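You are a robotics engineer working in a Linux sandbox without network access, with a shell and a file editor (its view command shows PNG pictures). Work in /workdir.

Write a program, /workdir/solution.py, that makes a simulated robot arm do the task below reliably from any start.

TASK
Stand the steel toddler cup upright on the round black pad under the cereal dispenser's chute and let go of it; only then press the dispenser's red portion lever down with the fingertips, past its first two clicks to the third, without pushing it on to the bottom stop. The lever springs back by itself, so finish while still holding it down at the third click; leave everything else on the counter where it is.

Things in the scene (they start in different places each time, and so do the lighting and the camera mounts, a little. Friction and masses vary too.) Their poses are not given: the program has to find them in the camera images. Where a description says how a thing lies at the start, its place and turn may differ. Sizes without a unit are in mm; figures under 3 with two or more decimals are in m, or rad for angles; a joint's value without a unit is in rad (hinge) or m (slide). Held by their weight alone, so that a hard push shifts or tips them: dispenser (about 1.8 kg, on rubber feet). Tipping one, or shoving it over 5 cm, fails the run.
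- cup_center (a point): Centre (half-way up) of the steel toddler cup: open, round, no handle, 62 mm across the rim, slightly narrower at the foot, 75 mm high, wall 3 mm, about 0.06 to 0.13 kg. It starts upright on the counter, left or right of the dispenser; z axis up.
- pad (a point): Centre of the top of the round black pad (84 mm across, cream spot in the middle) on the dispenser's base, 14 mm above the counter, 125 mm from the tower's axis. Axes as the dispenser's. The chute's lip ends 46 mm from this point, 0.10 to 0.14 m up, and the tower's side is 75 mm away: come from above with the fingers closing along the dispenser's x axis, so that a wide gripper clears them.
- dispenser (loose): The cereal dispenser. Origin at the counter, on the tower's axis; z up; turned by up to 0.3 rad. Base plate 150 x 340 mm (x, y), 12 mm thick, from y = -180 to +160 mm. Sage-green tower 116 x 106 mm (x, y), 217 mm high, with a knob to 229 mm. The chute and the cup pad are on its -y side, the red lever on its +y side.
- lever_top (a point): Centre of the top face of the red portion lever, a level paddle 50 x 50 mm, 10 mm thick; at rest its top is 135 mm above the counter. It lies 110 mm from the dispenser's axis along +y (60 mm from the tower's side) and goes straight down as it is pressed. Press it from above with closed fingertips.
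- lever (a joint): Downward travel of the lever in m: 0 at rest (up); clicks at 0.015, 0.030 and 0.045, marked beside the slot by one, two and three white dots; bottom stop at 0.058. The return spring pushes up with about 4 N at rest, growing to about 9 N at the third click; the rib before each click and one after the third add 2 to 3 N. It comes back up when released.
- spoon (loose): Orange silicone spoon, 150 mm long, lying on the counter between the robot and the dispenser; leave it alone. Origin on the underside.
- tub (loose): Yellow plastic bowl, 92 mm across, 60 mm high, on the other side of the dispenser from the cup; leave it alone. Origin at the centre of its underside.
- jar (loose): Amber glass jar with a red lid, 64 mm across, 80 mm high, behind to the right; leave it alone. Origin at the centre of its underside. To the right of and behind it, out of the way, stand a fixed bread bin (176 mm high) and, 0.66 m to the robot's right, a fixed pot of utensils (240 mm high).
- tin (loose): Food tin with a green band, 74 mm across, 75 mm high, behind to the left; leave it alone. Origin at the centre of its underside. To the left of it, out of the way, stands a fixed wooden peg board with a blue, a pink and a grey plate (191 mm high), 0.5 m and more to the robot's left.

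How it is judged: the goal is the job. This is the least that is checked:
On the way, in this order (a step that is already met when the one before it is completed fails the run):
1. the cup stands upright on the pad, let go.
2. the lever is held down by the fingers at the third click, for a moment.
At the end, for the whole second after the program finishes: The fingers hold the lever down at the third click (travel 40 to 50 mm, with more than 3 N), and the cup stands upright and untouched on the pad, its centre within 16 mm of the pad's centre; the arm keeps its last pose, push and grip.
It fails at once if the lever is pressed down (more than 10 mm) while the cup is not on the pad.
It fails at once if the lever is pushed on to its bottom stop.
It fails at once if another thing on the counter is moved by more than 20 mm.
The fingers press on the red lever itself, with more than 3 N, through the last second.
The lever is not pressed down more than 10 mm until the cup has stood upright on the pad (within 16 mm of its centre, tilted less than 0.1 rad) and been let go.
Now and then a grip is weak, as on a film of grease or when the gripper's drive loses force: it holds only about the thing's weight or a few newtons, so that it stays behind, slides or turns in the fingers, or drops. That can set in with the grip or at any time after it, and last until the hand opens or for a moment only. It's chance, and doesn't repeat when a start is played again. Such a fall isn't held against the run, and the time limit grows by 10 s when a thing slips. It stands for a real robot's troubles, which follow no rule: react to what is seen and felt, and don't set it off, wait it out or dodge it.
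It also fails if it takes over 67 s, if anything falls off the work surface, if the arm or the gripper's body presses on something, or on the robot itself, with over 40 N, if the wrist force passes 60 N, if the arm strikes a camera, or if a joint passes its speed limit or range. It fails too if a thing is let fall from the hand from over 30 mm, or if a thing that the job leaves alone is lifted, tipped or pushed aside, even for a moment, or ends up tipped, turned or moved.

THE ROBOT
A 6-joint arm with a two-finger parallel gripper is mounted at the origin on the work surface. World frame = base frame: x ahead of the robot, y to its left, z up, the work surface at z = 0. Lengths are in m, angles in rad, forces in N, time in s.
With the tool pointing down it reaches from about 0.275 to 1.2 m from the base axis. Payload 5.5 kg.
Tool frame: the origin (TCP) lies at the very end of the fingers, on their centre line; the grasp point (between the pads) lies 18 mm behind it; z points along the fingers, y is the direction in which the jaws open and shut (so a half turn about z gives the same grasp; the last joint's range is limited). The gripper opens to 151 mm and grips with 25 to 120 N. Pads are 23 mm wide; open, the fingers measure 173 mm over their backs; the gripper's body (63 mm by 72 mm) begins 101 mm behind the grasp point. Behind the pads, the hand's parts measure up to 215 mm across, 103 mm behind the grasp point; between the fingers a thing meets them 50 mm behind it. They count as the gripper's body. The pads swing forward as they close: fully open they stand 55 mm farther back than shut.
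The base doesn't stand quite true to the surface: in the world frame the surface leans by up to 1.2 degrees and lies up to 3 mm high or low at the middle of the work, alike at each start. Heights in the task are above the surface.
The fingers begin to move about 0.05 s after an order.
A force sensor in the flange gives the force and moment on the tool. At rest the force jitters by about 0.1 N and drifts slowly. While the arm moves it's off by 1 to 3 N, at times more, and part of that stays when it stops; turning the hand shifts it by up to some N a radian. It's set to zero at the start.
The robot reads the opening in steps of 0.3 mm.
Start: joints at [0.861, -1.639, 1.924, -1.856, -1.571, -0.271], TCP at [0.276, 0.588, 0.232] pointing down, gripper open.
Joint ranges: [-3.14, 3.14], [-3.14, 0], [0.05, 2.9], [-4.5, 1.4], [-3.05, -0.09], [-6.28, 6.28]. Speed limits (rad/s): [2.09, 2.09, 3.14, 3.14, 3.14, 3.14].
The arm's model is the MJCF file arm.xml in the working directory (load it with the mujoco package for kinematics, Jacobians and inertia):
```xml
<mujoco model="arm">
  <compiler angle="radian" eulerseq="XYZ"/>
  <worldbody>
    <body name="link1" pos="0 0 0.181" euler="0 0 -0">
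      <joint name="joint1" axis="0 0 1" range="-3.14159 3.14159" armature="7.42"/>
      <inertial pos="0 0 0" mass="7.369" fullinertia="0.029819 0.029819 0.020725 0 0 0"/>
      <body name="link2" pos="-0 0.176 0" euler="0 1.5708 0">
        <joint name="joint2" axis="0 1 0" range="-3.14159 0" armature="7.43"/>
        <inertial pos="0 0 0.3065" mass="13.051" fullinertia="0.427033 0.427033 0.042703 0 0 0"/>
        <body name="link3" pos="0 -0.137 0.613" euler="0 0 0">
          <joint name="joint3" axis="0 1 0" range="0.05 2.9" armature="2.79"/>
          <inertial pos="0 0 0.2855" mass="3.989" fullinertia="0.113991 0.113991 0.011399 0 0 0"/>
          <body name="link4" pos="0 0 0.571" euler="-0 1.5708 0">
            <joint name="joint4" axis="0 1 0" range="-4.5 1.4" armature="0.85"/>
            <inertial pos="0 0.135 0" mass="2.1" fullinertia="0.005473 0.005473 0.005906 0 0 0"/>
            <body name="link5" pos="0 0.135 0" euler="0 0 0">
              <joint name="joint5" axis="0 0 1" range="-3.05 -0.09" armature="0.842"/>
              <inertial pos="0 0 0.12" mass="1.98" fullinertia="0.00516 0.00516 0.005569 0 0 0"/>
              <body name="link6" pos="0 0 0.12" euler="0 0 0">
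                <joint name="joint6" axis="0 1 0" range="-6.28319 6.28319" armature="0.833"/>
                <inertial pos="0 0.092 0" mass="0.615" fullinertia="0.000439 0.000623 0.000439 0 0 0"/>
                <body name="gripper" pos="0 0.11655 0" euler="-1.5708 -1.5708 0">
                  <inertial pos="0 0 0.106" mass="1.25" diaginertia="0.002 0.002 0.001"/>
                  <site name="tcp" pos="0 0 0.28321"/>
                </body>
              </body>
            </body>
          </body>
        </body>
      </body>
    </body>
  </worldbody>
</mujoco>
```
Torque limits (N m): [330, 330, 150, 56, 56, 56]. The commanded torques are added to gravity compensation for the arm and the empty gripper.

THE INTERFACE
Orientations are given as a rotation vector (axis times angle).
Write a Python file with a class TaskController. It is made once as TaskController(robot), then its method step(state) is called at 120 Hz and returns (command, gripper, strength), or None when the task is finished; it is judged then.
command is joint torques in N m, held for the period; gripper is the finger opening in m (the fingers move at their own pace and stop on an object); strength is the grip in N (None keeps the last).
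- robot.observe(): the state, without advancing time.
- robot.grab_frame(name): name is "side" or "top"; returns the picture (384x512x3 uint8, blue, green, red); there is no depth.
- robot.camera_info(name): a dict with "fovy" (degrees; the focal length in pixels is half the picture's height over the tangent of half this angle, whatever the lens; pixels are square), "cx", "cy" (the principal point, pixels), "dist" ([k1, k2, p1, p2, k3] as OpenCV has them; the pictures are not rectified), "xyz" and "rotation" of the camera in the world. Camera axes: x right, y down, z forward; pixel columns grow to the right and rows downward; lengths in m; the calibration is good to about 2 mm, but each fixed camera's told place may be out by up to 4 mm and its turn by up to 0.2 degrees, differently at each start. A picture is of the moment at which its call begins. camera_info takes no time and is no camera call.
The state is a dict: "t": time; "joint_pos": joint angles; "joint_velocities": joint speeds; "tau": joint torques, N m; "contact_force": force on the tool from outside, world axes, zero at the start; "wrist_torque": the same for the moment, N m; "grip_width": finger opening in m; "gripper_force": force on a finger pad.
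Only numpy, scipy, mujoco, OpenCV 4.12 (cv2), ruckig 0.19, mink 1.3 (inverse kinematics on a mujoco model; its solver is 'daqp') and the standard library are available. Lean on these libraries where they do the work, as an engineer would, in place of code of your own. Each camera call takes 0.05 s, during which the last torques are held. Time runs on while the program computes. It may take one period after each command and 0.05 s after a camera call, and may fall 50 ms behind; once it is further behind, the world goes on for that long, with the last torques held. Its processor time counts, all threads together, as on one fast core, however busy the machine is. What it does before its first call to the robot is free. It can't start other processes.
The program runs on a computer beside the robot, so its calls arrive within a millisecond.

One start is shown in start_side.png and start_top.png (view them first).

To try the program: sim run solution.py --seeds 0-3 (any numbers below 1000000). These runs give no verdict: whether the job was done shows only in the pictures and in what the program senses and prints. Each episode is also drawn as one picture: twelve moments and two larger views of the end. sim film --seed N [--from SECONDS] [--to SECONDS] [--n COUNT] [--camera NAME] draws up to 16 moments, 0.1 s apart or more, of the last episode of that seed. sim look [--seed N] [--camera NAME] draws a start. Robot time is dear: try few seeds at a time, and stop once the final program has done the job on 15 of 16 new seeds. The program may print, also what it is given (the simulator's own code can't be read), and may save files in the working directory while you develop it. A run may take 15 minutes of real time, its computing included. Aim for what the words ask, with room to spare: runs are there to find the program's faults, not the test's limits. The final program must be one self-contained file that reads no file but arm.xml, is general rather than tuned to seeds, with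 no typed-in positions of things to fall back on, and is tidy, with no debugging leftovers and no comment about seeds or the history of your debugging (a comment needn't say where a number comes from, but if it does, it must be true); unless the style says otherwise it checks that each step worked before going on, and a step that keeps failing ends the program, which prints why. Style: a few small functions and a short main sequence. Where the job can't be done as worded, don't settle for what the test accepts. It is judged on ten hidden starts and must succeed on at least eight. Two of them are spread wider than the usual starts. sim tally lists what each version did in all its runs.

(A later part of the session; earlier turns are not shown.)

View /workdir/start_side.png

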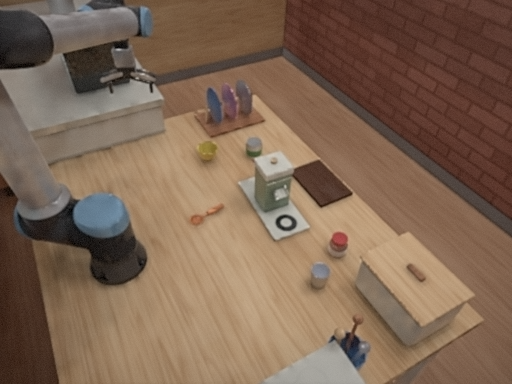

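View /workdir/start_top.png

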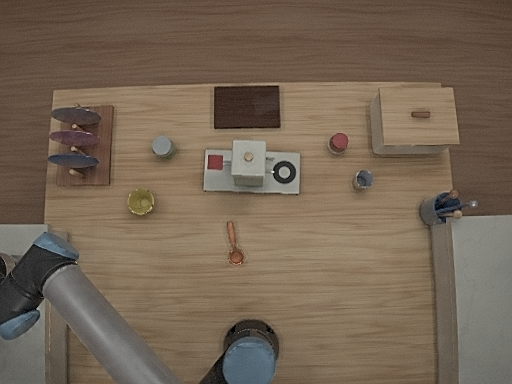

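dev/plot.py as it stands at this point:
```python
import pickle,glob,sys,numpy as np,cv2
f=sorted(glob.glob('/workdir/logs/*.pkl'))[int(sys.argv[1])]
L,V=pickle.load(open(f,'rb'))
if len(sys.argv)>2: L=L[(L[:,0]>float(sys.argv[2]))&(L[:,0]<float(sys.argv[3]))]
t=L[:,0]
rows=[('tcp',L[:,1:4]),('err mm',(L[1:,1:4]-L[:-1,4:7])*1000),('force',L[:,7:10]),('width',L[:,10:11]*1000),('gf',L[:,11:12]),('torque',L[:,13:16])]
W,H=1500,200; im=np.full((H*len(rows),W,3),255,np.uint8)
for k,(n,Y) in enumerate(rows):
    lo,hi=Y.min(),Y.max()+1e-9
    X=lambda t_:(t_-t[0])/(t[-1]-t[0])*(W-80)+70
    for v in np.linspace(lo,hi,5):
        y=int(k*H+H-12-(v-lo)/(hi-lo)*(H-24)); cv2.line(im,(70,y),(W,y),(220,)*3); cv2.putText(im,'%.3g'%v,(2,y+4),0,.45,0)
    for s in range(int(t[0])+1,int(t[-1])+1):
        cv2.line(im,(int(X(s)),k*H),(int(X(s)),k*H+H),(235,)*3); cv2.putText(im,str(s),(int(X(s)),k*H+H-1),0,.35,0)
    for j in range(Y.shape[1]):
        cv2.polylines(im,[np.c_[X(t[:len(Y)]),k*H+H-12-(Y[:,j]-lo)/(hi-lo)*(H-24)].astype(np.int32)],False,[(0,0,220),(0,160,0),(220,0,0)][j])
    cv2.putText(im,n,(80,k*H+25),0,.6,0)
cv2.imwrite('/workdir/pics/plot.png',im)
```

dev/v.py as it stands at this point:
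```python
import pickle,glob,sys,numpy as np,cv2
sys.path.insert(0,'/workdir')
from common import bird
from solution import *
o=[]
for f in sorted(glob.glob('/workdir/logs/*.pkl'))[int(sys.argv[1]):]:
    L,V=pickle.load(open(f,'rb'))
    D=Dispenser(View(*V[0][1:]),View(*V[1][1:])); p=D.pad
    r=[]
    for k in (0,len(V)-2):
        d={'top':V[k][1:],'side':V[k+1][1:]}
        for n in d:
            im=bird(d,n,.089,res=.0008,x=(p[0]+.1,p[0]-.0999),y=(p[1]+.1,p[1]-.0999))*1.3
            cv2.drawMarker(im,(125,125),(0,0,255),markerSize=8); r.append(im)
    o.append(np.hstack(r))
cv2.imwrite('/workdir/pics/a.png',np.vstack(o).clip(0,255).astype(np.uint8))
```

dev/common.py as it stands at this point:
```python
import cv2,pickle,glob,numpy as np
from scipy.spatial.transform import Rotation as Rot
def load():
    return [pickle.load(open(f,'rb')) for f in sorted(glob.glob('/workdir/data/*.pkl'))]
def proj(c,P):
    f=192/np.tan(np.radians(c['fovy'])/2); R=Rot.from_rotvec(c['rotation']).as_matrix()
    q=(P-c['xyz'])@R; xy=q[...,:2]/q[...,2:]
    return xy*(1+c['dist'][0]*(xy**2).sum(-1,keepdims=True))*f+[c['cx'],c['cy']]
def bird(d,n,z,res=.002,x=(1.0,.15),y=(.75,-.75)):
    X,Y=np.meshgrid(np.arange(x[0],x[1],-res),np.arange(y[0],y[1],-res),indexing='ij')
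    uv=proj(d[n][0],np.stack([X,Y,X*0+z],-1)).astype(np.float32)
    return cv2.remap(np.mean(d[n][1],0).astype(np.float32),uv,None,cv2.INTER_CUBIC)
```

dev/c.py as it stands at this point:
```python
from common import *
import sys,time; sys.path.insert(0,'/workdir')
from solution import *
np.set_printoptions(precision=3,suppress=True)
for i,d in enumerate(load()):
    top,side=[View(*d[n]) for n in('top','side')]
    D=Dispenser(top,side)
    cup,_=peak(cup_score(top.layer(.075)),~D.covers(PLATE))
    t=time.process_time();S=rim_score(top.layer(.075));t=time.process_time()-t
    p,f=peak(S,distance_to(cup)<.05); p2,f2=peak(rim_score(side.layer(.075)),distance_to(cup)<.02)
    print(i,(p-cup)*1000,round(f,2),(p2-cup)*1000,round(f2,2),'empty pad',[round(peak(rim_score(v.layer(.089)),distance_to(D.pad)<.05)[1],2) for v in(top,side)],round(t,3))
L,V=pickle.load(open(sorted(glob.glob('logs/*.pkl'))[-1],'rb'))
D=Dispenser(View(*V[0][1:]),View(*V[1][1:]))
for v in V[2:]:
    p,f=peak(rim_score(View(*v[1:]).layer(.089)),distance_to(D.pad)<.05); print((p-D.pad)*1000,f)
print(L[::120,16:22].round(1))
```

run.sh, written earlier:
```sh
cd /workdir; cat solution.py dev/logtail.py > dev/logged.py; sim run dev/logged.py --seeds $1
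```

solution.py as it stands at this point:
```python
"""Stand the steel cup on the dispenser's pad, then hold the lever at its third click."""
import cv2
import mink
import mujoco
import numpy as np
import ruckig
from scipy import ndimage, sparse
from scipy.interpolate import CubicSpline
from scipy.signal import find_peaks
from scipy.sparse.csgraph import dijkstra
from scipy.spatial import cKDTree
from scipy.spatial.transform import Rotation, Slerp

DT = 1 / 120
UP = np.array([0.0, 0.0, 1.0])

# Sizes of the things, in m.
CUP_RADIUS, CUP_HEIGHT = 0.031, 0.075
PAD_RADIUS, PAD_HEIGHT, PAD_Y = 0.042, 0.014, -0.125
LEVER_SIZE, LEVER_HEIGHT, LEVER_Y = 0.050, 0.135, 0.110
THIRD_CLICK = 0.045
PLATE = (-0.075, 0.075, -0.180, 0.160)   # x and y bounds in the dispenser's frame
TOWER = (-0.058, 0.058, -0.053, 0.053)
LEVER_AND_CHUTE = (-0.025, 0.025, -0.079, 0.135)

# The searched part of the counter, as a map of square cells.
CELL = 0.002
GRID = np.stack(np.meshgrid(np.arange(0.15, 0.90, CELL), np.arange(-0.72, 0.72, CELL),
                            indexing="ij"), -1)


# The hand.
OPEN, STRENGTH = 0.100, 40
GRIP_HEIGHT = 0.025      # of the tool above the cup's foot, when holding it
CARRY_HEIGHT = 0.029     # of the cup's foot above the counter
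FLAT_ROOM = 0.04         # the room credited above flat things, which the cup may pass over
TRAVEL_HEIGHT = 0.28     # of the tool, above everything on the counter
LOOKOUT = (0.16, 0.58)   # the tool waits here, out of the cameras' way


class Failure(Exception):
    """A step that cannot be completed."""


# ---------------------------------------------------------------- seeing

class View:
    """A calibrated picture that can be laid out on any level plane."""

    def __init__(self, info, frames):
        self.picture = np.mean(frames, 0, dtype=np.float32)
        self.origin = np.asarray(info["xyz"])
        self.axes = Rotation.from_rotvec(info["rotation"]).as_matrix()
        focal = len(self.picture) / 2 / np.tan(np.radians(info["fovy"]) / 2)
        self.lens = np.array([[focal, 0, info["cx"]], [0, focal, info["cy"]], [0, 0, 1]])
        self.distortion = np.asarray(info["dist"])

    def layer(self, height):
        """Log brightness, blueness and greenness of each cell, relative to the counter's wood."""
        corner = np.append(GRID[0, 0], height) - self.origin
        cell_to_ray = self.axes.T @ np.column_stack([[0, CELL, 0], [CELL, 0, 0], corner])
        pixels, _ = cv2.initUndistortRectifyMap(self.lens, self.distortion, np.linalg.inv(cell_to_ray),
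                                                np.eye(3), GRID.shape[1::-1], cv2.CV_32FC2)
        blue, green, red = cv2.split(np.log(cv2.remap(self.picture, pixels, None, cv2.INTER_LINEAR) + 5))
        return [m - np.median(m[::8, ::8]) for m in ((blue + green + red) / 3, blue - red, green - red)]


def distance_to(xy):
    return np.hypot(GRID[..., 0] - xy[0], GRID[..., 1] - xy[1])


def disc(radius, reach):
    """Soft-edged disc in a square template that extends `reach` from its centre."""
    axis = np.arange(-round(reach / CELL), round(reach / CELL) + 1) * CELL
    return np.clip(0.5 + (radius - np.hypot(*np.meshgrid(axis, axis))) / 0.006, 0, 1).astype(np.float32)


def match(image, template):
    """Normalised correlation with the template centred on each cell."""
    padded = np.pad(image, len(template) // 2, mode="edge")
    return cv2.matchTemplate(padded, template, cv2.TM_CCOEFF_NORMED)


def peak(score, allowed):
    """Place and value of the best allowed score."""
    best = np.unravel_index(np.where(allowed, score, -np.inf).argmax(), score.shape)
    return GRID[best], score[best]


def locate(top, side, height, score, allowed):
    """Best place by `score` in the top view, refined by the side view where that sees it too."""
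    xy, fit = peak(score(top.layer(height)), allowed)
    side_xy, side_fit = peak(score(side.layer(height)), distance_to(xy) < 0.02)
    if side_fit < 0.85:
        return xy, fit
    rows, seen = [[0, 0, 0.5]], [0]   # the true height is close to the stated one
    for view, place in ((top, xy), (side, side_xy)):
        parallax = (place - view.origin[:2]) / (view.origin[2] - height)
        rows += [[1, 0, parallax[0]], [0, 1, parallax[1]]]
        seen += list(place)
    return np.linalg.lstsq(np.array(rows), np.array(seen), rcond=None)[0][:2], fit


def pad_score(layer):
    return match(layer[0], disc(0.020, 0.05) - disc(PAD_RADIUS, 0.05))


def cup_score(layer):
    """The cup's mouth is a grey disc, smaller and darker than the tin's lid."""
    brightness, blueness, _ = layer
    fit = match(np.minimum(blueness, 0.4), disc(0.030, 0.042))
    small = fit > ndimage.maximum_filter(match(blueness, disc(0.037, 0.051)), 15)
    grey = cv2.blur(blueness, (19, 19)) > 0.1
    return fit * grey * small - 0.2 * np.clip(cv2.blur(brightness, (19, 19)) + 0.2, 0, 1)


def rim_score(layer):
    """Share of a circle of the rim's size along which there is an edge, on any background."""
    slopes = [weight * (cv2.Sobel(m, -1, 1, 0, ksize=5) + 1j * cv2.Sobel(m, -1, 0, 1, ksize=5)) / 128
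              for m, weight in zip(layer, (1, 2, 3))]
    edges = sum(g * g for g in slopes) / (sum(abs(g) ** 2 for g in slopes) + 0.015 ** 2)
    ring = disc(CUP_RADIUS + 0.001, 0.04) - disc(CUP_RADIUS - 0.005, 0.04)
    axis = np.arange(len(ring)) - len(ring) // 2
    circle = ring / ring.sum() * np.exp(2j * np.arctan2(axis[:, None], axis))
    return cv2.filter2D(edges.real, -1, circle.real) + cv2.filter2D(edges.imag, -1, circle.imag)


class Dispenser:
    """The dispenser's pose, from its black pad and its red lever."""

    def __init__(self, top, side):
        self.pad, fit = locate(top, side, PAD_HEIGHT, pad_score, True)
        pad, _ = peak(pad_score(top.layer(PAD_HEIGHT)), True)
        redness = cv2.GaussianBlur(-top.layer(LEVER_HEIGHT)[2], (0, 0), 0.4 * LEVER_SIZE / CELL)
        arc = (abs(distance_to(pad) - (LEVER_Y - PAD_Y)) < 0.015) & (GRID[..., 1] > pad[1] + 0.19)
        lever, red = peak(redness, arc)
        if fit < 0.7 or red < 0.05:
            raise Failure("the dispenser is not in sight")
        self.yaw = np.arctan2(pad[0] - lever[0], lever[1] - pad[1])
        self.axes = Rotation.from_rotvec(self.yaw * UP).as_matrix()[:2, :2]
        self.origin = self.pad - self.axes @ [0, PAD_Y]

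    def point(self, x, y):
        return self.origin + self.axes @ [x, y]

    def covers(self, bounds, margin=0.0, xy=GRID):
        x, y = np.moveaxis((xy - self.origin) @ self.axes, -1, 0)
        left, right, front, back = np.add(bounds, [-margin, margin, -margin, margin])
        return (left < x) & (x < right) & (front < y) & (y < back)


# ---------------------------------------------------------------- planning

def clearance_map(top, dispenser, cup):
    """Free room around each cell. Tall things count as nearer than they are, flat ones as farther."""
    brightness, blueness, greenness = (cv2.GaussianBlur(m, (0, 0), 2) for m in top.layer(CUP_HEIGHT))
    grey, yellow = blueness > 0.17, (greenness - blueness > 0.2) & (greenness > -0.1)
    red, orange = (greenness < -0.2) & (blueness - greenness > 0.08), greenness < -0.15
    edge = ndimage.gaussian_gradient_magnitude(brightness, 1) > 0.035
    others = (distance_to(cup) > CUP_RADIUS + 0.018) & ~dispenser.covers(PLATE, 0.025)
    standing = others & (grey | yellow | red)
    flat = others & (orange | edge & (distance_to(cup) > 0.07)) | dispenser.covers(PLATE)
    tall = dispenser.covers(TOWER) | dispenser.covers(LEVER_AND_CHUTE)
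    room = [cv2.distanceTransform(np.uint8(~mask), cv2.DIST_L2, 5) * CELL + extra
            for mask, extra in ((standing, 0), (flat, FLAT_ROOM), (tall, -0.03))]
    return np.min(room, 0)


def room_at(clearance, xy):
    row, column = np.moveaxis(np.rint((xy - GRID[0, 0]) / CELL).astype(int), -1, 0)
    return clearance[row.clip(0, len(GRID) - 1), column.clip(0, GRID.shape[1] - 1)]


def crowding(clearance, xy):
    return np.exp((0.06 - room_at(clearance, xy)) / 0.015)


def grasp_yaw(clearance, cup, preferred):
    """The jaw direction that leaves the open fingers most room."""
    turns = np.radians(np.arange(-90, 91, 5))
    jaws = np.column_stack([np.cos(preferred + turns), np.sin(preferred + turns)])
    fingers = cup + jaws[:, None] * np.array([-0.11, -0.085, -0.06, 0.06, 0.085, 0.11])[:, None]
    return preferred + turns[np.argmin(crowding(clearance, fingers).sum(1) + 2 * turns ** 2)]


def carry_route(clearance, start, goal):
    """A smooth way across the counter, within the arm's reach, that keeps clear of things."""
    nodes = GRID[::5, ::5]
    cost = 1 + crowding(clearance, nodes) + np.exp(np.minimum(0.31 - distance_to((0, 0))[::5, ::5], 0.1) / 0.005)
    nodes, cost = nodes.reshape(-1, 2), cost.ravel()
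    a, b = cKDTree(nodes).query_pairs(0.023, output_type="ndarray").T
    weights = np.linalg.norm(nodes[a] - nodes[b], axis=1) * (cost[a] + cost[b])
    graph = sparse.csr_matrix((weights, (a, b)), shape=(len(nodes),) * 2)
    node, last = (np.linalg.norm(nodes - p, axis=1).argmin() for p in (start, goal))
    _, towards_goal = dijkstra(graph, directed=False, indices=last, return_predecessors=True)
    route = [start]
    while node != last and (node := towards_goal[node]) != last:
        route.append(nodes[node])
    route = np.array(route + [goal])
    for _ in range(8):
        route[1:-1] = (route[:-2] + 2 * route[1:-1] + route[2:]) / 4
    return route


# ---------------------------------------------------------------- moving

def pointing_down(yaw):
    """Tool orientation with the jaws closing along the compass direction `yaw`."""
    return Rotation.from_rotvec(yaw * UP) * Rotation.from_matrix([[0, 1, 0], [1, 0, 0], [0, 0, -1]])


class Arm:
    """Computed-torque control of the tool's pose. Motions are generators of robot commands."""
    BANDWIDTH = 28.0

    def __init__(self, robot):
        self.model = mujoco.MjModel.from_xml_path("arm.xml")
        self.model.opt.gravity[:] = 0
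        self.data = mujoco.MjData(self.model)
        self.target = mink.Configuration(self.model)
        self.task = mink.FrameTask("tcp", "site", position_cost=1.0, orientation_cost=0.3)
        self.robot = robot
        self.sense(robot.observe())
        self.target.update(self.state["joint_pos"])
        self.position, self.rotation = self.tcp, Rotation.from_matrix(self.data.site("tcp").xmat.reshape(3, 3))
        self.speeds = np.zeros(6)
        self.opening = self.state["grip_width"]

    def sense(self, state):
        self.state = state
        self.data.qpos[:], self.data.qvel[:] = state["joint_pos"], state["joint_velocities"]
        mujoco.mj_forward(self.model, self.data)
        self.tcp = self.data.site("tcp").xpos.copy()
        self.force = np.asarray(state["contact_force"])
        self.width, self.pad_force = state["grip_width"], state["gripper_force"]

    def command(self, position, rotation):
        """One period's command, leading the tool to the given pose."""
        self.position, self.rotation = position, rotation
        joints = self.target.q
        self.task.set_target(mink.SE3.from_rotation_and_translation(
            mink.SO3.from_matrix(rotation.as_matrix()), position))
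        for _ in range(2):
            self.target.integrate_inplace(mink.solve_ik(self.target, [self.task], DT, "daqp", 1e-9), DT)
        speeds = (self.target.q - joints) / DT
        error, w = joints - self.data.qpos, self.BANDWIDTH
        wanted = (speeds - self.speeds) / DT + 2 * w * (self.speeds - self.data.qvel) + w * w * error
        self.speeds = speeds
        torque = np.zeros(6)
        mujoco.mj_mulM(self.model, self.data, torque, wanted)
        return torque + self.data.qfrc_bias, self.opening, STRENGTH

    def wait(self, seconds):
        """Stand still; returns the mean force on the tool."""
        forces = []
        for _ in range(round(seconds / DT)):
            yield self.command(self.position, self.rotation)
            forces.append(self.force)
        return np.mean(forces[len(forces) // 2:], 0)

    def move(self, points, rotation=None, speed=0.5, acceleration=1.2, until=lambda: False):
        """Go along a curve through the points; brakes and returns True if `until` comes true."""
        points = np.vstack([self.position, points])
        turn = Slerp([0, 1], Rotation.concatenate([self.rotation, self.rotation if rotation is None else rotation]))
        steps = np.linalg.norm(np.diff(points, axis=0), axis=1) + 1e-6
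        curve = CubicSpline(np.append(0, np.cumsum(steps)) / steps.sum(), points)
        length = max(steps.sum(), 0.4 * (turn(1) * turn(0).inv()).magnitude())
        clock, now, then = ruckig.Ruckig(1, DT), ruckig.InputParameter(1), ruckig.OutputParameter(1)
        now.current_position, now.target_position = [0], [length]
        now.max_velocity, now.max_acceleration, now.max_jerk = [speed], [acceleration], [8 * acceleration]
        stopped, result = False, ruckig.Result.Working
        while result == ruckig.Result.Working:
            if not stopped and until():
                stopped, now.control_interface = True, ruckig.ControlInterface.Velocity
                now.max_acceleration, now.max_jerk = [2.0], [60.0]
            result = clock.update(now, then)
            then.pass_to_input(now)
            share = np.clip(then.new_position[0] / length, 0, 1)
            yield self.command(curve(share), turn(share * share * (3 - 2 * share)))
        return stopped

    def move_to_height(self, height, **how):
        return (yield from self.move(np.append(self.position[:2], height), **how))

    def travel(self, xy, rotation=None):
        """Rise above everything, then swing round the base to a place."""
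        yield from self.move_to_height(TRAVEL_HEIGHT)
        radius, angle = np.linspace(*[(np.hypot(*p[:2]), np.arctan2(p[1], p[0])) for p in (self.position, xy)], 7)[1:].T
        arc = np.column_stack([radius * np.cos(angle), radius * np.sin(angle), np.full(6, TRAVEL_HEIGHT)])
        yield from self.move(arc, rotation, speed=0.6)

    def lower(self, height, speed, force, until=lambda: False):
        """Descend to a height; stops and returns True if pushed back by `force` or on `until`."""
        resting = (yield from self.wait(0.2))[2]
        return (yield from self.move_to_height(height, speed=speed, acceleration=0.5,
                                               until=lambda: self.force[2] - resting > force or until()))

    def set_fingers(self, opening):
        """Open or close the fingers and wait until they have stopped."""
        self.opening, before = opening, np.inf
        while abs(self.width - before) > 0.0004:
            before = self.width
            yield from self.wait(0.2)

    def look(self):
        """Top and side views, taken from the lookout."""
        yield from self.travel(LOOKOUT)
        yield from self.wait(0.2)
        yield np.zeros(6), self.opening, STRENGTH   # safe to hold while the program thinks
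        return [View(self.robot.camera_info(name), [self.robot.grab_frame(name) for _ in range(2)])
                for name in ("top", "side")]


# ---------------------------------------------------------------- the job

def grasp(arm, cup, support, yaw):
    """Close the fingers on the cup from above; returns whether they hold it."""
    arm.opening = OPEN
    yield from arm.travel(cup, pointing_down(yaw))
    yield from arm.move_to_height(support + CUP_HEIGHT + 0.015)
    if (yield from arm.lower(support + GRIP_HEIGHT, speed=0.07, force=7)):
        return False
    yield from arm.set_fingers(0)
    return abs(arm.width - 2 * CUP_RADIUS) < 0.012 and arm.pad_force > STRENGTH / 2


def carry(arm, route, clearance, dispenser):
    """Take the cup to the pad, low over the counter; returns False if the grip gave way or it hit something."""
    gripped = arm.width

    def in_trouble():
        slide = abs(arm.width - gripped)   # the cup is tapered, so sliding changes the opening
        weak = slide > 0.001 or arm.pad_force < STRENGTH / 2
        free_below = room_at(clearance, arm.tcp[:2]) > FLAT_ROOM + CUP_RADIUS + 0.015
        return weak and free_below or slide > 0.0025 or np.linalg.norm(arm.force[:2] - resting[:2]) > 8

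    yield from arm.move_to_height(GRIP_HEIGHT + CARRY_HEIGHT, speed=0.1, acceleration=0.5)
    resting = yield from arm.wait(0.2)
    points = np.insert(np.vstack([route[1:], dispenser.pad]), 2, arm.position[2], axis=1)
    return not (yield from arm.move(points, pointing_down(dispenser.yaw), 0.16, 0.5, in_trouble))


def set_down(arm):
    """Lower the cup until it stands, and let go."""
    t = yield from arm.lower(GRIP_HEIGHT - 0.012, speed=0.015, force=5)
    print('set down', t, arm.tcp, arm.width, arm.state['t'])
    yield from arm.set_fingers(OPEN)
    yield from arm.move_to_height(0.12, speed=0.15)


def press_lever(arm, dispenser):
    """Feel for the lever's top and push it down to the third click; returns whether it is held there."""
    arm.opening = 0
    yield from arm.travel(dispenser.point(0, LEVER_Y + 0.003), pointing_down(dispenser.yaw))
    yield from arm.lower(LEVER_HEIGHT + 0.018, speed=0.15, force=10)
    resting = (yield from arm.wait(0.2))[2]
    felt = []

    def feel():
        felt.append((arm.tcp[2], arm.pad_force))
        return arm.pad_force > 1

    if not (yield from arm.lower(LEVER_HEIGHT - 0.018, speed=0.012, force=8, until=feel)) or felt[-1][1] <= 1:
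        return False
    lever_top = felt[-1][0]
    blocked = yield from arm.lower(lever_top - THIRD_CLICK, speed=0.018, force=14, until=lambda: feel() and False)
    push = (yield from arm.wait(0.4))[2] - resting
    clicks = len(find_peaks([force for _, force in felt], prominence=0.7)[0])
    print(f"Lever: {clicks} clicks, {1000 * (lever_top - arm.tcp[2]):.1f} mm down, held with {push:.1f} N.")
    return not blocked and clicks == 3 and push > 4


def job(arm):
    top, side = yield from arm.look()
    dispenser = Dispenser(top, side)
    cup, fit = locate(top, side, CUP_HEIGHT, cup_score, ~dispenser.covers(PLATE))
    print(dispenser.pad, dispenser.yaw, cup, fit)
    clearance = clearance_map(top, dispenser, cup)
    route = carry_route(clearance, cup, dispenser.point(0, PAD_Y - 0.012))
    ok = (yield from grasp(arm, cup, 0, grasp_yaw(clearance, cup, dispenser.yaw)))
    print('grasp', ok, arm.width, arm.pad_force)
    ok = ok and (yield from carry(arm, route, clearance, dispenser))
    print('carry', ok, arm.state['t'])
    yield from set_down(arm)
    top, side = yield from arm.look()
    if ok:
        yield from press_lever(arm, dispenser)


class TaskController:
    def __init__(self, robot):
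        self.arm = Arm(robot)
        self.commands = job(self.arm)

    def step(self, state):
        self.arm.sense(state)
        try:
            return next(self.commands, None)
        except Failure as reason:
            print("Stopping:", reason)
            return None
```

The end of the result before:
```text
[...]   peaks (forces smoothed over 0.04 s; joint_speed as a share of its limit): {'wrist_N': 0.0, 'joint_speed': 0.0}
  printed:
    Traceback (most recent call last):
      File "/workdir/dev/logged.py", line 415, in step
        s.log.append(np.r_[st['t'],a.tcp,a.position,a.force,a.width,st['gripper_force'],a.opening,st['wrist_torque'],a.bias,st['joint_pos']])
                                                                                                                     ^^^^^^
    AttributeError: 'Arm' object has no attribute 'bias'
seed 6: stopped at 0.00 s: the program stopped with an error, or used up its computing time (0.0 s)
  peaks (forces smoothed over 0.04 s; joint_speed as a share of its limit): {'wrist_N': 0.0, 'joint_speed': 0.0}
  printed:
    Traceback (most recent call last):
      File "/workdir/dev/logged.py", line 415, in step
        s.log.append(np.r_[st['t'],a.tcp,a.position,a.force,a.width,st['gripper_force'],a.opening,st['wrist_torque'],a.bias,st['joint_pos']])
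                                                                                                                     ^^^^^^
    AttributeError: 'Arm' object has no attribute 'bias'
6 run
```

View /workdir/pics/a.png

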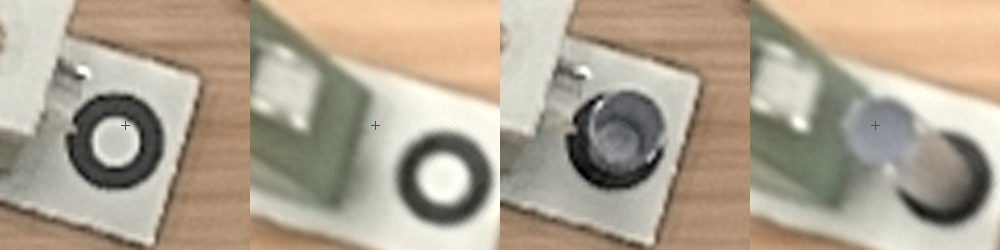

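```bash
cd /workdir; sed -i 's/a.bias,//' dev/logtail.py; sh dev/run.sh 1; python dev/plot.py -1
```

View /workdir/pics/plot.png

```text
seed 1: ran (27.92 s, 0.07 s of it while the program computed)
  peaks (forces smoothed over 0.04 s; joint_speed as a share of its limit): {'wrist_N': 11.37, 'joint_speed': 0.76}
  printed:
    [ 0.65356335 -0.00537513] 0.2677490540206739 [0.604 0.35 ] 0.90378726
    grasp True 0.058212 41.763148089539754
    carry True 12.4917
    set down True [ 0.65373743 -0.00551547  0.0336334 ] 0.058212 14.1417
    Lever: 3 clicks, 44.4 mm down, held with 8.0 N.
    /workdir/logs/1799219978599810566.pkl
seed 1 drawn, picture: /workdir/pics/film_26_1.png
1 run
```

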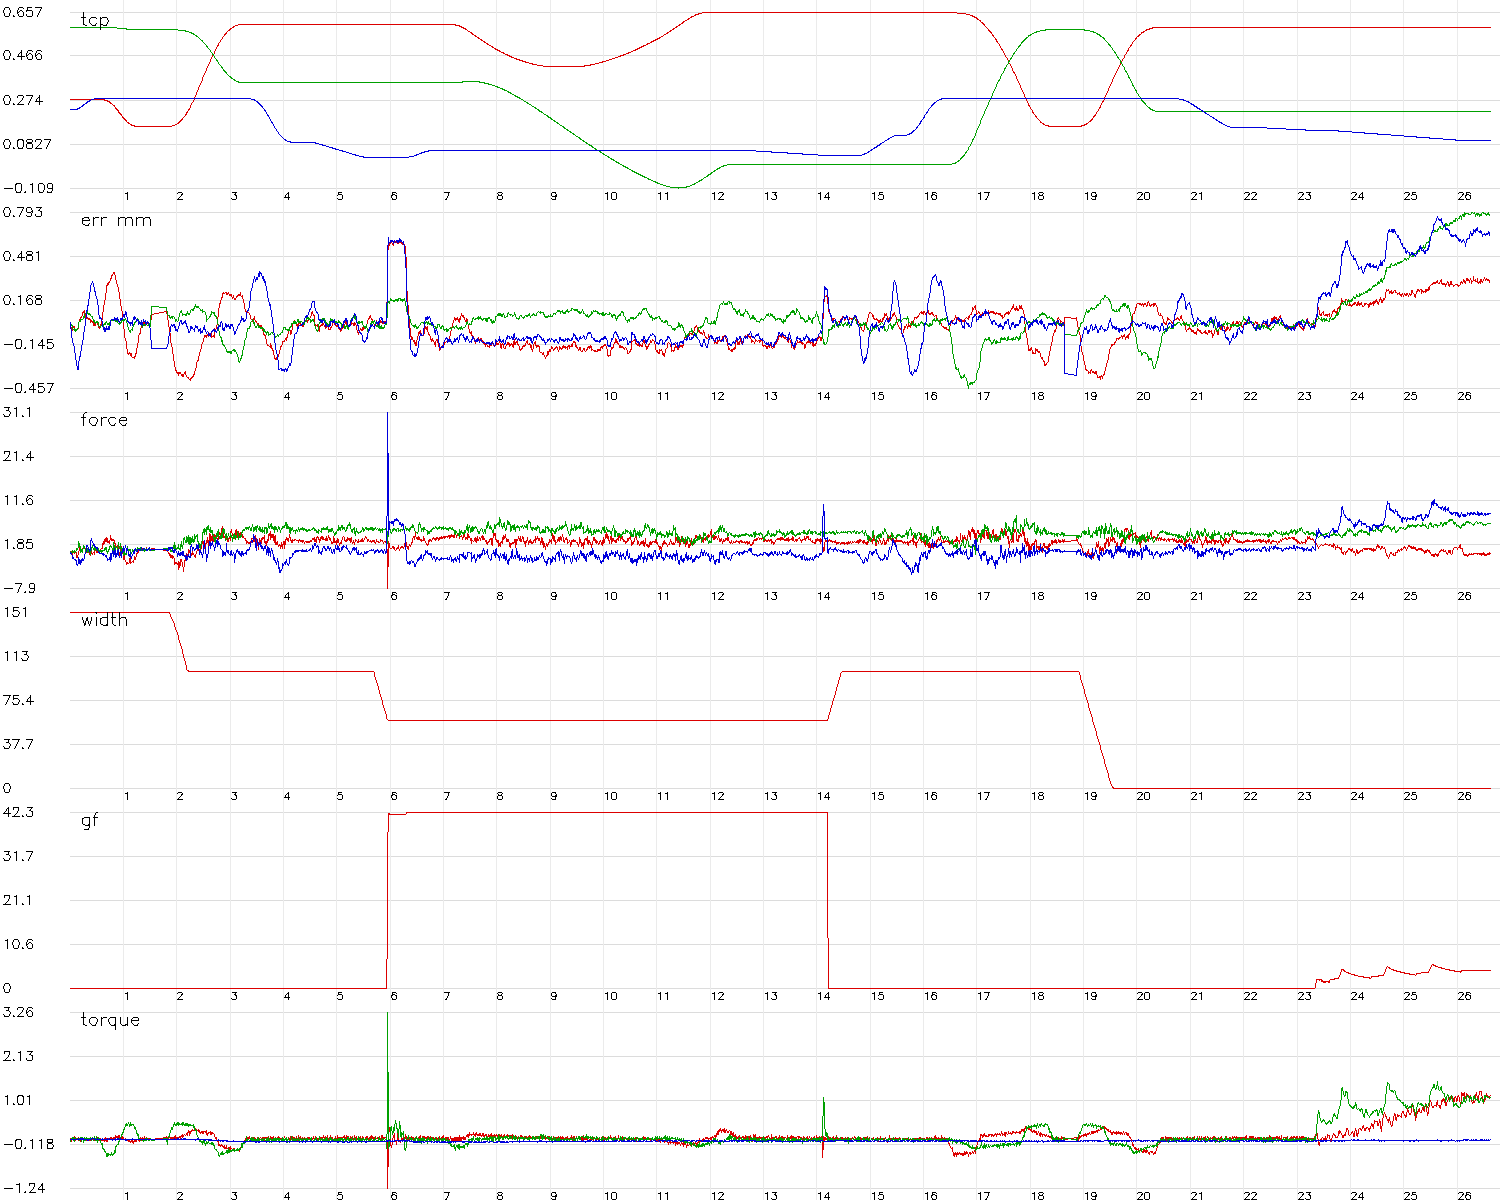

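```bash
cd /workdir; python - <<'E'
s=open('solution.py').read()
s=s.replace("length = max(steps.sum(), 0.4 * (turn(1) * turn(0).inv()).magnitude())","length = np.hypot(steps.sum(), 0.6 * (turn(1) * turn(0).inv()).magnitude())")
s=s.replace("        self.robot = robot\n        self.sense(","        self.robot, self.usual_force = robot, np.zeros(3)\n        self.sense(")
s=s.replace('''        self.force = np.asarray(state["contact_force"])
''','''        self.force = np.asarray(state["contact_force"])
        self.jolt = self.force - self.usual_force   # free of the sensor's slow drift
        self.usual_force += self.jolt * DT / 0.5
''')
a=s.index("    def lower("); b=s.index("    def set_fingers(")
s=s[:a]+'''    def lower(self, height, speed, jolt=7, until=lambda: False):
        """Descend to a height; stops and returns True on meeting something or on `until`."""
        return (yield from self.move_to_height(height, speed=speed, acceleration=0.5,
                                               until=lambda: until() or self.jolt[2] > jolt))

'''+s[b:]
s=s.replace("speed=0.07, force=7)","speed=0.07)")
s=s.replace("np.linalg.norm(arm.force[:2] - resting[:2]) > 8","np.linalg.norm(arm.jolt) > 7")
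s=s.replace("    resting = yield from arm.wait(0.2)\n    points","    yield from arm.wait(0.2)\n    points")
s=s.replace("speed=0.015, force=5)","speed=0.015, jolt=5)")
a=s.index("    yield from arm.lower(LEVER_HEIGHT + 0.018"); b=s.index("def job(")
s=s[:a]+'''    if (yield from arm.lower(LEVER_HEIGHT + 0.018, speed=0.15)):
        return False
    resting = (yield from arm.wait(0.2))[2]
    yield from arm.lower(LEVER_HEIGHT - 0.018, speed=0.012, until=lambda: arm.pad_force > 1)
    if arm.pad_force < 0.5:
        return False
    lever_top, forces = arm.tcp[2], []
    blocked = yield from arm.lower(lever_top - THIRD_CLICK, speed=0.018, jolt=10,
                                   until=lambda: forces.append(arm.pad_force))
    push = (yield from arm.wait(0.4))[2] - resting
    clicks = len(find_peaks(forces, height=3, prominence=0.7)[0])
    print(f"Lever: {clicks} clicks, {1000 * (lever_top - arm.tcp[2]):.1f} mm down, held with {push:.1f} N.")
    return not blocked and clicks == 3 and push > 4


'''+s[b:]
open('solution.py','w').write(s)
E
sh dev/run.sh 2-7; python dev/v.py -7
```

View /workdir/pics/a.png

```text
seed 2: ran (27.55 s, 0.1 s of it while the program computed)
  peaks (forces smoothed over 0.04 s; joint_speed as a share of its limit): {'wrist_N': 11.68, 'joint_speed': 0.51}
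  printed:
    [ 0.5480298 -0.1179903] -0.24910235109274495 [0.402 0.496] 0.92525214
    grasp True 0.056133 41.48320948010223
    carry True 12.175
    set down True [ 0.54813381 -0.11808232  0.02919524] 0.056133 13.9167
    Lever: 3 clicks, 44.4 mm down, held with 8.9 N.
    /workdir/logs/1799220028135644447.pkl
seed 3: ran (27.24 s, 0.09 s of it while the program computed)
  peaks (forces smoothed over 0.04 s; joint_speed as a share of its limit): {'wrist_N': 11.3, 'joint_speed': 0.56}
  printed:
    [ 0.60108982 -0.05101191] 0.050803704058221655 [0.558 0.316] 0.9059848
    grasp True 0.058509 40.8508612413425
    carry True 12.475
    set down True [ 0.60120374 -0.05121598  0.03348992] 0.058509 13.9333
    Lever: 3 clicks, 44.3 mm down, held with 8.4 N.
    /workdir/logs/1799220028109996398.pkl
seed 4: ran (27.97 s, 0.1 s of it while the program computed)
  peaks (forces smoothed over 0.04 s; joint_speed as a share of its limit): {'wrist_N': 11.5, 'joint_speed': 0.47}
  printed:
    [ 0.58657265 -0.18774237] -0.251215588492064 [0.454 0.394] 0.9480984
    grasp True 0.057618 41.364387155044824
    carry True 12.2167
    set down True [ 0.58675426 -0.18792298  0.02979867] 0.057618 13.925
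    Lever: 3 clicks, 44.4 mm down, held with 8.0 N.
    /workdir/logs/1799220028125618209.pkl
seed 5: ran (25.02 s, 0.09 s of it while the program computed)
  peaks (forces smoothed over 0.04 s; joint_speed as a share of its limit): {'wrist_N': 11.42, 'joint_speed': 0.52}
  printed:
    [ 0.53442941 -0.1355937 ] -0.12859675065490359 [ 0.43843129 -0.46757887] 0.9351228
    grasp True 0.059697 41.79634679189803
    carry True 10.8667
    set down True [ 0.53457954 -0.13566605  0.04631909] 0.059697 11.4667
    Lever: 3 clicks, 44.5 mm down, held with 8.6 N.
    /workdir/logs/1799220028113525071.pkl
seed 6: ran (24.54 s, 0.07 s of it while the program computed)
  peaks (forces smoothed over 0.04 s; joint_speed as a share of its limit): {'wrist_N': 11.29, 'joint_speed': 0.49}
  printed:
    [ 0.57308602 -0.13083378] -0.06769302269396865 [ 0.48516791 -0.39393088] 0.9440733
    grasp True 0.059697 41.99899942235788
    carry True 10.2667
    set down True [ 0.57331299 -0.13097158  0.04506093] 0.059697 10.9583
    Lever: 3 clicks, 44.4 mm down, held with 9.1 N.
    /workdir/logs/1799220048067128653.pkl
seed 7: ran (26.06 s, 0.07 s of it while the program computed)
  peaks (forces smoothed over 0.04 s; joint_speed as a share of its limit): {'wrist_N': 11.61, 'joint_speed': 0.56}
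  printed:
    [ 0.50311884 -0.03818088] -0.16098781377080748 [0.512 0.318] 0.9291449
    grasp True 0.058509 40.971432251408864
    carry True 11.4667
    set down True [ 0.50333815 -0.03831158  0.03338107] 0.058509 12.9333
    Lever: 3 clicks, 44.4 mm down, held with 9.0 N.
    /workdir/logs/1799220051265064190.pkl
seed 2 drawn, picture: /workdir/pics/film_32_2.png
seed 3 drawn, picture: /workdir/pics/film_32_3.png
seed 4 drawn, picture: /workdir/pics/film_32_4.png
seed 5 drawn, picture: /workdir/pics/film_32_5.png
seed 6 drawn, picture: /workdir/pics/film_32_6.png
seed 7 drawn, picture: /workdir/pics/film_32_7.png
6 run
```

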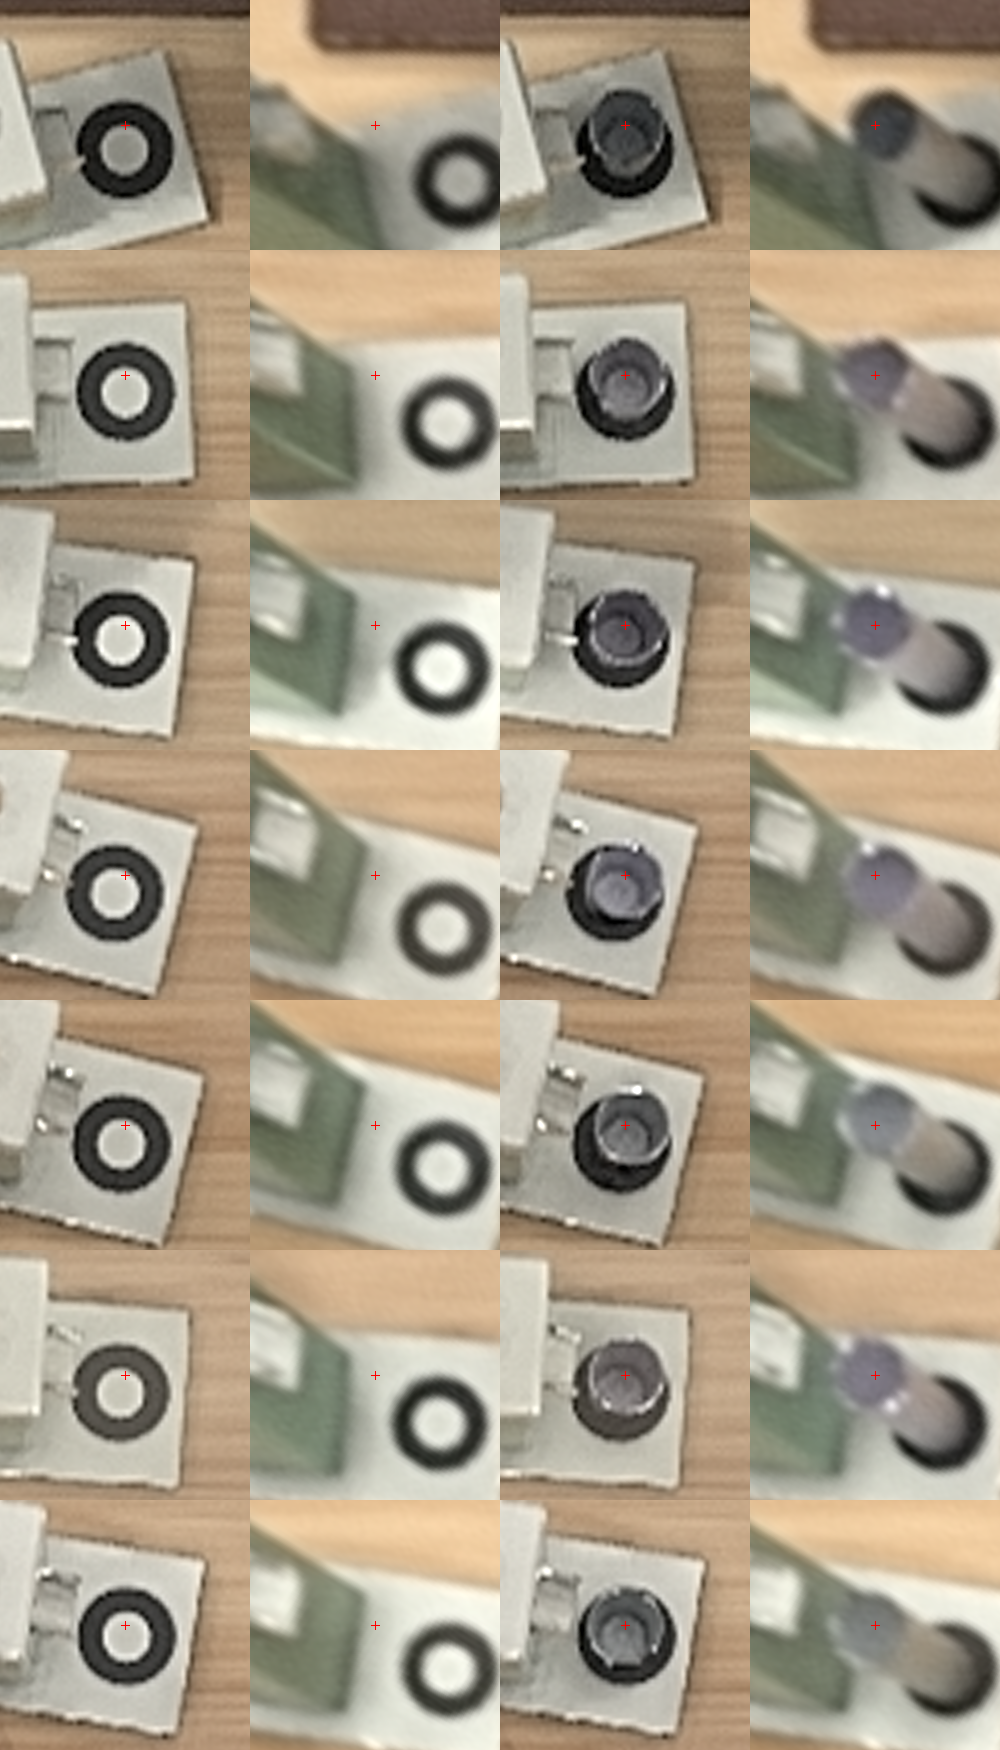

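```bash
cd /workdir; cat > dev/c.py <<'E'
from common import *
import sys,time; sys.path.insert(0,'/workdir')
from solution import *
np.set_printoptions(precision=1,suppress=True)
def ms(l): return match(l[1]-l[2],disc(.030,.042))
def ms2(l): return match(l[1]-1.5*l[2],disc(.030,.042))
def ms3(l): return match(l[1]-l[2]-.1*l[0],disc(.030,.042))
out=[]
for f in sorted(glob.glob('logs/*.pkl')):
    L,V=pickle.load(open(f,'rb')); V=[View(*v[1:]) for v in V]
    if len(V)<4: continue
    D=Dispenser(*V[:2]); r=[]
    for sc in (ms,ms2,ms3):
      for k in (0,1):
        pad,_=peak(pad_score(V[k].layer(.014)),True)
        p,fit=peak(sc(V[k+2].layer(.089)),distance_to(D.pad)<.05)
        print('ts'[k],(p-pad)*1000,'%.2f'%fit,'e%.2f'%peak(sc(V[k].layer(.089)),distance_to(D.pad)<.05)[1],end=' | ')
    for k in (0,1):
        l=V[k+2].layer(.089); i,j=np.rint((D.pad-GRID[0,0])/CELL).astype(int)
        r.append(cv2.resize((l[1]-l[2])[i-40:i+40,j-40:j+40][::-1,::-1]*700+20,None,fx=2,fy=2))
    out.append(np.vstack(r)); print()
cv2.imwrite('pics/a.png',np.hstack(out).clip(0,255).astype(np.uint8))
for i,d in enumerate(load()):
    top,side=[View(*d[n]) for n in('top','side')]
    res=[]
    for h,sc,al in((.075,cup_score,abs(GRID[...,1])>.25),(.014,pad_score,True)):
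        xy,f=peak(sc(top.layer(h)),al); s,sf=peak(sc(side.layer(h)),distance_to(xy)<.02)
        rows, seen = [[0, 0, 0.5]], [0]
        for view, place in ((top, xy), (side, s)):
            parallax = (place - view.origin[:2]) / (view.origin[2] - h)
            rows += [[1, 0, parallax[0]], [0, 1, parallax[1]]]; seen += list(place)
        x=np.linalg.lstsq(np.array(rows), np.array(seen), rcond=None)[0]
        res+=['y %.2f h %5.1f model %5.1f sf %.2f'%(x[1],x[2]*1000,18*x[1]+2,sf)]
    print(res)
E
python dev/c.py
```

View /workdir/pics/a.png

```text
t [-4.  2.] 0.86 e0.50 | s [-4. -4.] 0.86 e0.52 | t [-6.  0.] 0.86 e0.46 | s [-4. -8.] 0.76 e0.51 | t [-20.  10.] 0.63 e0.43 | s [-4. -2.] 0.91 e0.35 | 
t [-4.  0.] 0.77 e0.48 | s [-14.  -8.] 0.78 e0.51 | t [-4. -2.] 0.73 e0.45 | s [-10. -10.] 0.74 e0.50 | t [2. 0.] 0.66 e0.42 | s [-10.  -6.] 0.79 e0.34 | 
t [-4.  0.] 0.86 e0.50 | s [-6. -2.] 0.83 e0.53 | t [-4.  0.] 0.86 e0.47 | s [-2. -6.] 0.81 e0.52 | t [-14.   4.] 0.64 e0.43 | s [-6. -2.] 0.84 e0.34 | 
t [-4.  2.] 0.89 e0.51 | s [-2. -2.] 0.87 e0.53 | t [-4.  0.] 0.90 e0.49 | s [-2. -4.] 0.84 e0.53 | t [-4.  4.] 0.73 e0.41 | s [-2.  0.] 0.90 e0.36 | 
t [-6.  0.] 0.87 e0.50 | s [-6. -4.] 0.86 e0.53 | t [-6.  0.] 0.89 e0.48 | s [-6. -6.] 0.83 e0.52 | t [-14.   4.] 0.66 e0.44 | s [-6. -2.] 0.89 e0.35 | 
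t [-2. -2.] 0.77 e0.50 | s [-2. -6.] 0.81 e0.48 | t [-4. -2.] 0.75 e0.49 | s [  0. -12.] 0.75 e0.52 | t [-18.   6.] 0.63 e0.45 | s [-2. -6.] 0.88 e0.37 | 
t [-2.  0.] 0.86 e0.51 | s [-4. -2.] 0.84 e0.56 | t [-4.  0.] 0.92 e0.48 | s [ 0. -4.] 0.81 e0.55 | t [-4.  4.] 0.82 e0.47 | s [-4.  0.] 0.86 e0.34 | 
t [-8.  2.] 0.79 e0.51 | s [0. 0.] 0.74 e0.52 | t [-10.   0.] 0.68 e0.49 | s [ 6. -8.] 0.63 e0.54 | t [-18.   2.] 0.64 e0.44 | s [-2.  2.] 0.90 e0.36 | 
['y 0.35 h   0.9 model   8.3 sf 0.79', 'y -0.01 h  -3.8 model   1.9 sf 0.92']
['y 0.34 h   0.4 model   8.1 sf 0.88', 'y -0.19 h  -3.6 model  -1.4 sf 0.92']
['y 0.50 h   5.5 model  10.9 sf 0.83', 'y -0.12 h   2.9 model  -0.1 sf 0.92']
['y -0.47 h  -5.7 model  -6.4 sf 0.95', 'y -0.14 h   1.8 model  -0.4 sf 0.90']
['y 0.39 h   3.7 model   9.1 sf 0.84', 'y -0.19 h  -4.4 model  -1.4 sf 0.94']
['y 0.32 h   3.4 model   7.7 sf 0.81', 'y -0.05 h   2.5 model   1.1 sf 0.90']
['y -0.39 h  -0.6 model  -5.1 sf 0.95', 'y -0.13 h   2.5 model  -0.4 sf 0.92']
['y 0.32 h   8.7 model   7.7 sf 0.77', 'y -0.04 h   2.9 model   1.3 sf 0.92']
['y -0.49 h  -5.7 model  -6.8 sf 0.94', 'y -0.11 h  -2.6 model  -0.0 sf 0.94']
['y -0.32 h  -5.9 model  -3.8 sf 0.92', 'y -0.03 h  -2.7 model   1.5 sf 0.92']
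['y -0.40 h  -1.5 model  -5.2 sf 0.92', 'y -0.19 h   3.4 model  -1.4 sf 0.95']
['y 0.49 h  -4.1 model  10.8 sf 0.00', 'y -0.12 h  -1.3 model  -0.1 sf 0.88']
['y 0.33 h  -3.1 model   7.9 sf 0.88', 'y -0.19 h  -6.0 model  -1.4 sf 0.91']
['y 0.52 h   7.1 model  11.3 sf 0.87', 'y -0.23 h   2.4 model  -2.2 sf 0.95']
['y -0.38 h  -4.4 model  -4.8 sf 0.94', 'y -0.12 h  -1.3 model  -0.2 sf 0.89']
['y -0.32 h  -6.1 model  -3.7 sf 0.94', 'y -0.06 h  -1.3 model   1.0 sf 0.90']
['y -0.28 h  -4.6 model  -3.0 sf 0.95', 'y -0.12 h  -1.0 model  -0.2 sf 0.92']
['y 0.32 h   6.4 model   7.8 sf 0.85', 'y -0.17 h   3.0 model  -1.0 sf 0.88']
```

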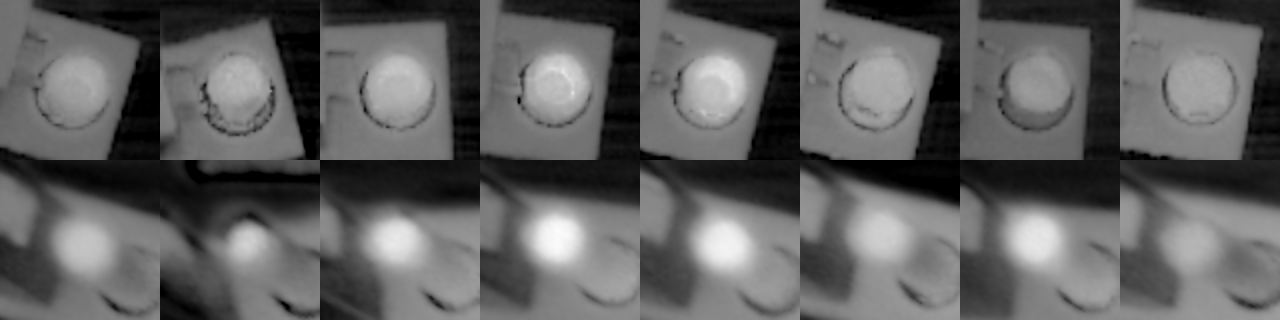

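```bash
cd /workdir; cat > dev/c.py <<'E'
from common import *
import sys,time; sys.path.insert(0,'/workdir')
from solution import *
np.set_printoptions(precision=0,suppress=True)
def rim(layer,eps,r0,r1,w=(1,2,3),ks=3):
    n={3:8,5:128}[ks]
    slopes = [weight * (cv2.Sobel(m, -1, 1, 0, ksize=ks) + 1j * cv2.Sobel(m, -1, 0, 1, ksize=ks)) / n for m, weight in zip(layer, w)]
    edges = sum(g * g for g in slopes) / (sum(abs(g) ** 2 for g in slopes) + eps ** 2)
    ring = disc(r1, 0.04) - disc(r0, 0.04)
    axis = np.arange(len(ring)) - len(ring) // 2
    circle = ring / ring.sum() * np.exp(2j * np.arctan2(axis[:, None], axis))
    return cv2.filter2D(edges.real, -1, circle.real) + cv2.filter2D(edges.imag, -1, circle.imag)
logs=[]
for f in sorted(glob.glob('logs/*.pkl')):
    L,V=pickle.load(open(f,'rb')); V=[View(*v[1:]) for v in V]
    if len(V)>=4: logs.append(V)
for name,sc in dict(
  a=lambda l:rim(l,.05,.028,.031),
  b=lambda l:rim((l[0],l[1]-l[2],l[2]),.04,.028,.031,(.5,6,3)),
  c=lambda l:rim((l[0],l[1]-l[2],l[2]),.04,.028,.031,(1,6,3))+match(l[1]-l[2],disc(.030,.042)),
  ).items():
  print(name)
  for V in logs:
    D=Dispenser(*V[:2]); S=[];E=[]
    for k in (0,1):
        pad,_=peak(pad_score(V[k].layer(.014)),True); sh=np.rint((D.pad-pad)/CELL).astype(int)
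        S.append(np.roll(sc(V[k+2].layer(.089)),sh,(0,1))); E.append(np.roll(sc(V[k].layer(.089)),sh,(0,1)))
    S.append((S[0]+S[1])/2);E.append((E[0]+E[1])/2)
    for s,e in zip(S,E):
        p,fit=peak(s,distance_to(D.pad)<.05)
        print((p-D.pad)*1000,'%.2f'%fit,'e%.2f'%peak(e,distance_to(D.pad)<.05)[1],end=' \t| ')
    print()
E
python dev/c.py
```

```text
a
[-1.  1.] 0.67 e0.67 	| [1. 1.] 0.42 e0.51 	| [-1.  1.] 0.54 e0.32 	| 
[-8. -3.] 0.60 e0.66 	| [ 2. -5.] 0.57 e0.28 	| [ 2. -5.] 0.57 e0.37 	| 
[-3. -1.] 0.64 e0.69 	| [3. 1.] 0.37 e0.21 	| [-1. -1.] 0.48 e0.37 	| 
[-4. -0.] 0.65 e0.69 	| [ 2. -4.] 0.39 e0.41 	| [-4.  2.] 0.51 e0.33 	| 
[-3. -0.] 0.62 e0.67 	| [-7. -4.] 0.39 e0.41 	| [-3. -0.] 0.50 e0.33 	| 
[-0. -4.] 0.70 e0.68 	| [ 2. -0.] 0.42 e0.29 	| [-0. -4.] 0.55 e0.33 	| 
[-1.  3.] 0.67 e0.62 	| [-33. -37.] 0.44 e0.40 	| [-3.  1.] 0.49 e0.31 	| 
[-21.   4.] 0.56 e0.68 	| [-1.  4.] 0.37 e0.34 	| [-1.  4.] 0.45 e0.33 	| 
b
[-3.  1.] 0.69 e0.67 	| [-3. -1.] 0.68 e0.41 	| [-3.  1.] 0.68 e0.31 	| 
[-8. -3.] 0.65 e0.68 	| [ 0. -7.] 0.50 e0.29 	| [-6. -3.] 0.54 e0.42 	| 
[-5. -1.] 0.73 e0.72 	| [-3. -3.] 0.66 e0.27 	| [-3. -1.] 0.69 e0.41 	| 
[-4.  2.] 0.76 e0.70 	| [-0.  2.] 0.75 e0.34 	| [-4.  2.] 0.75 e0.34 	| 
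[-5. -0.] 0.73 e0.68 	| [-3. -0.] 0.74 e0.33 	| [-3. -0.] 0.73 e0.35 	| 
[-0. -4.] 0.70 e0.71 	| [ 2. -2.] 0.64 e0.26 	| [-0. -4.] 0.67 e0.34 	| 
[-3.  3.] 0.74 e0.64 	| [5. 5.] 0.70 e0.33 	| [-3.  3.] 0.70 e0.33 	| 
[-5.  2.] 0.55 e0.70 	| [-1.  4.] 0.56 e0.33 	| [-3.  4.] 0.54 e0.32 	| 
c
[-3.  1.] 1.58 e0.96 	| [-3. -3.] 1.52 e0.77 	| [-1.  1.] 1.53 e0.64 	| 
[-6. -3.] 1.42 e0.94 	| [-10. -11.] 1.24 e0.64 	| [-6. -3.] 1.29 e0.78 	| 
[-3. -1.] 1.58 e0.98 	| [-3. -5.] 1.45 e0.77 	| [-3. -3.] 1.51 e0.76 	| 
[-4.  2.] 1.63 e0.92 	| [-0. -0.] 1.56 e0.79 	| [-4. -0.] 1.58 e0.58 	| 
[-3. -0.] 1.58 e0.97 	| [-7. -4.] 1.59 e0.75 	| [-3. -0.] 1.57 e0.60 	| 
[-0. -4.] 1.49 e0.94 	| [-0. -6.] 1.46 e0.71 	| [-0. -4.] 1.47 e0.60 	| 
[-3.  3.] 1.61 e0.81 	| [-3. -1.] 1.50 e0.82 	| [-3.  1.] 1.54 e0.61 	| 
[-5.  2.] 1.37 e0.95 	| [-1.  2.] 1.32 e0.74 	| [-3.  2.] 1.32 e0.62 	|
```

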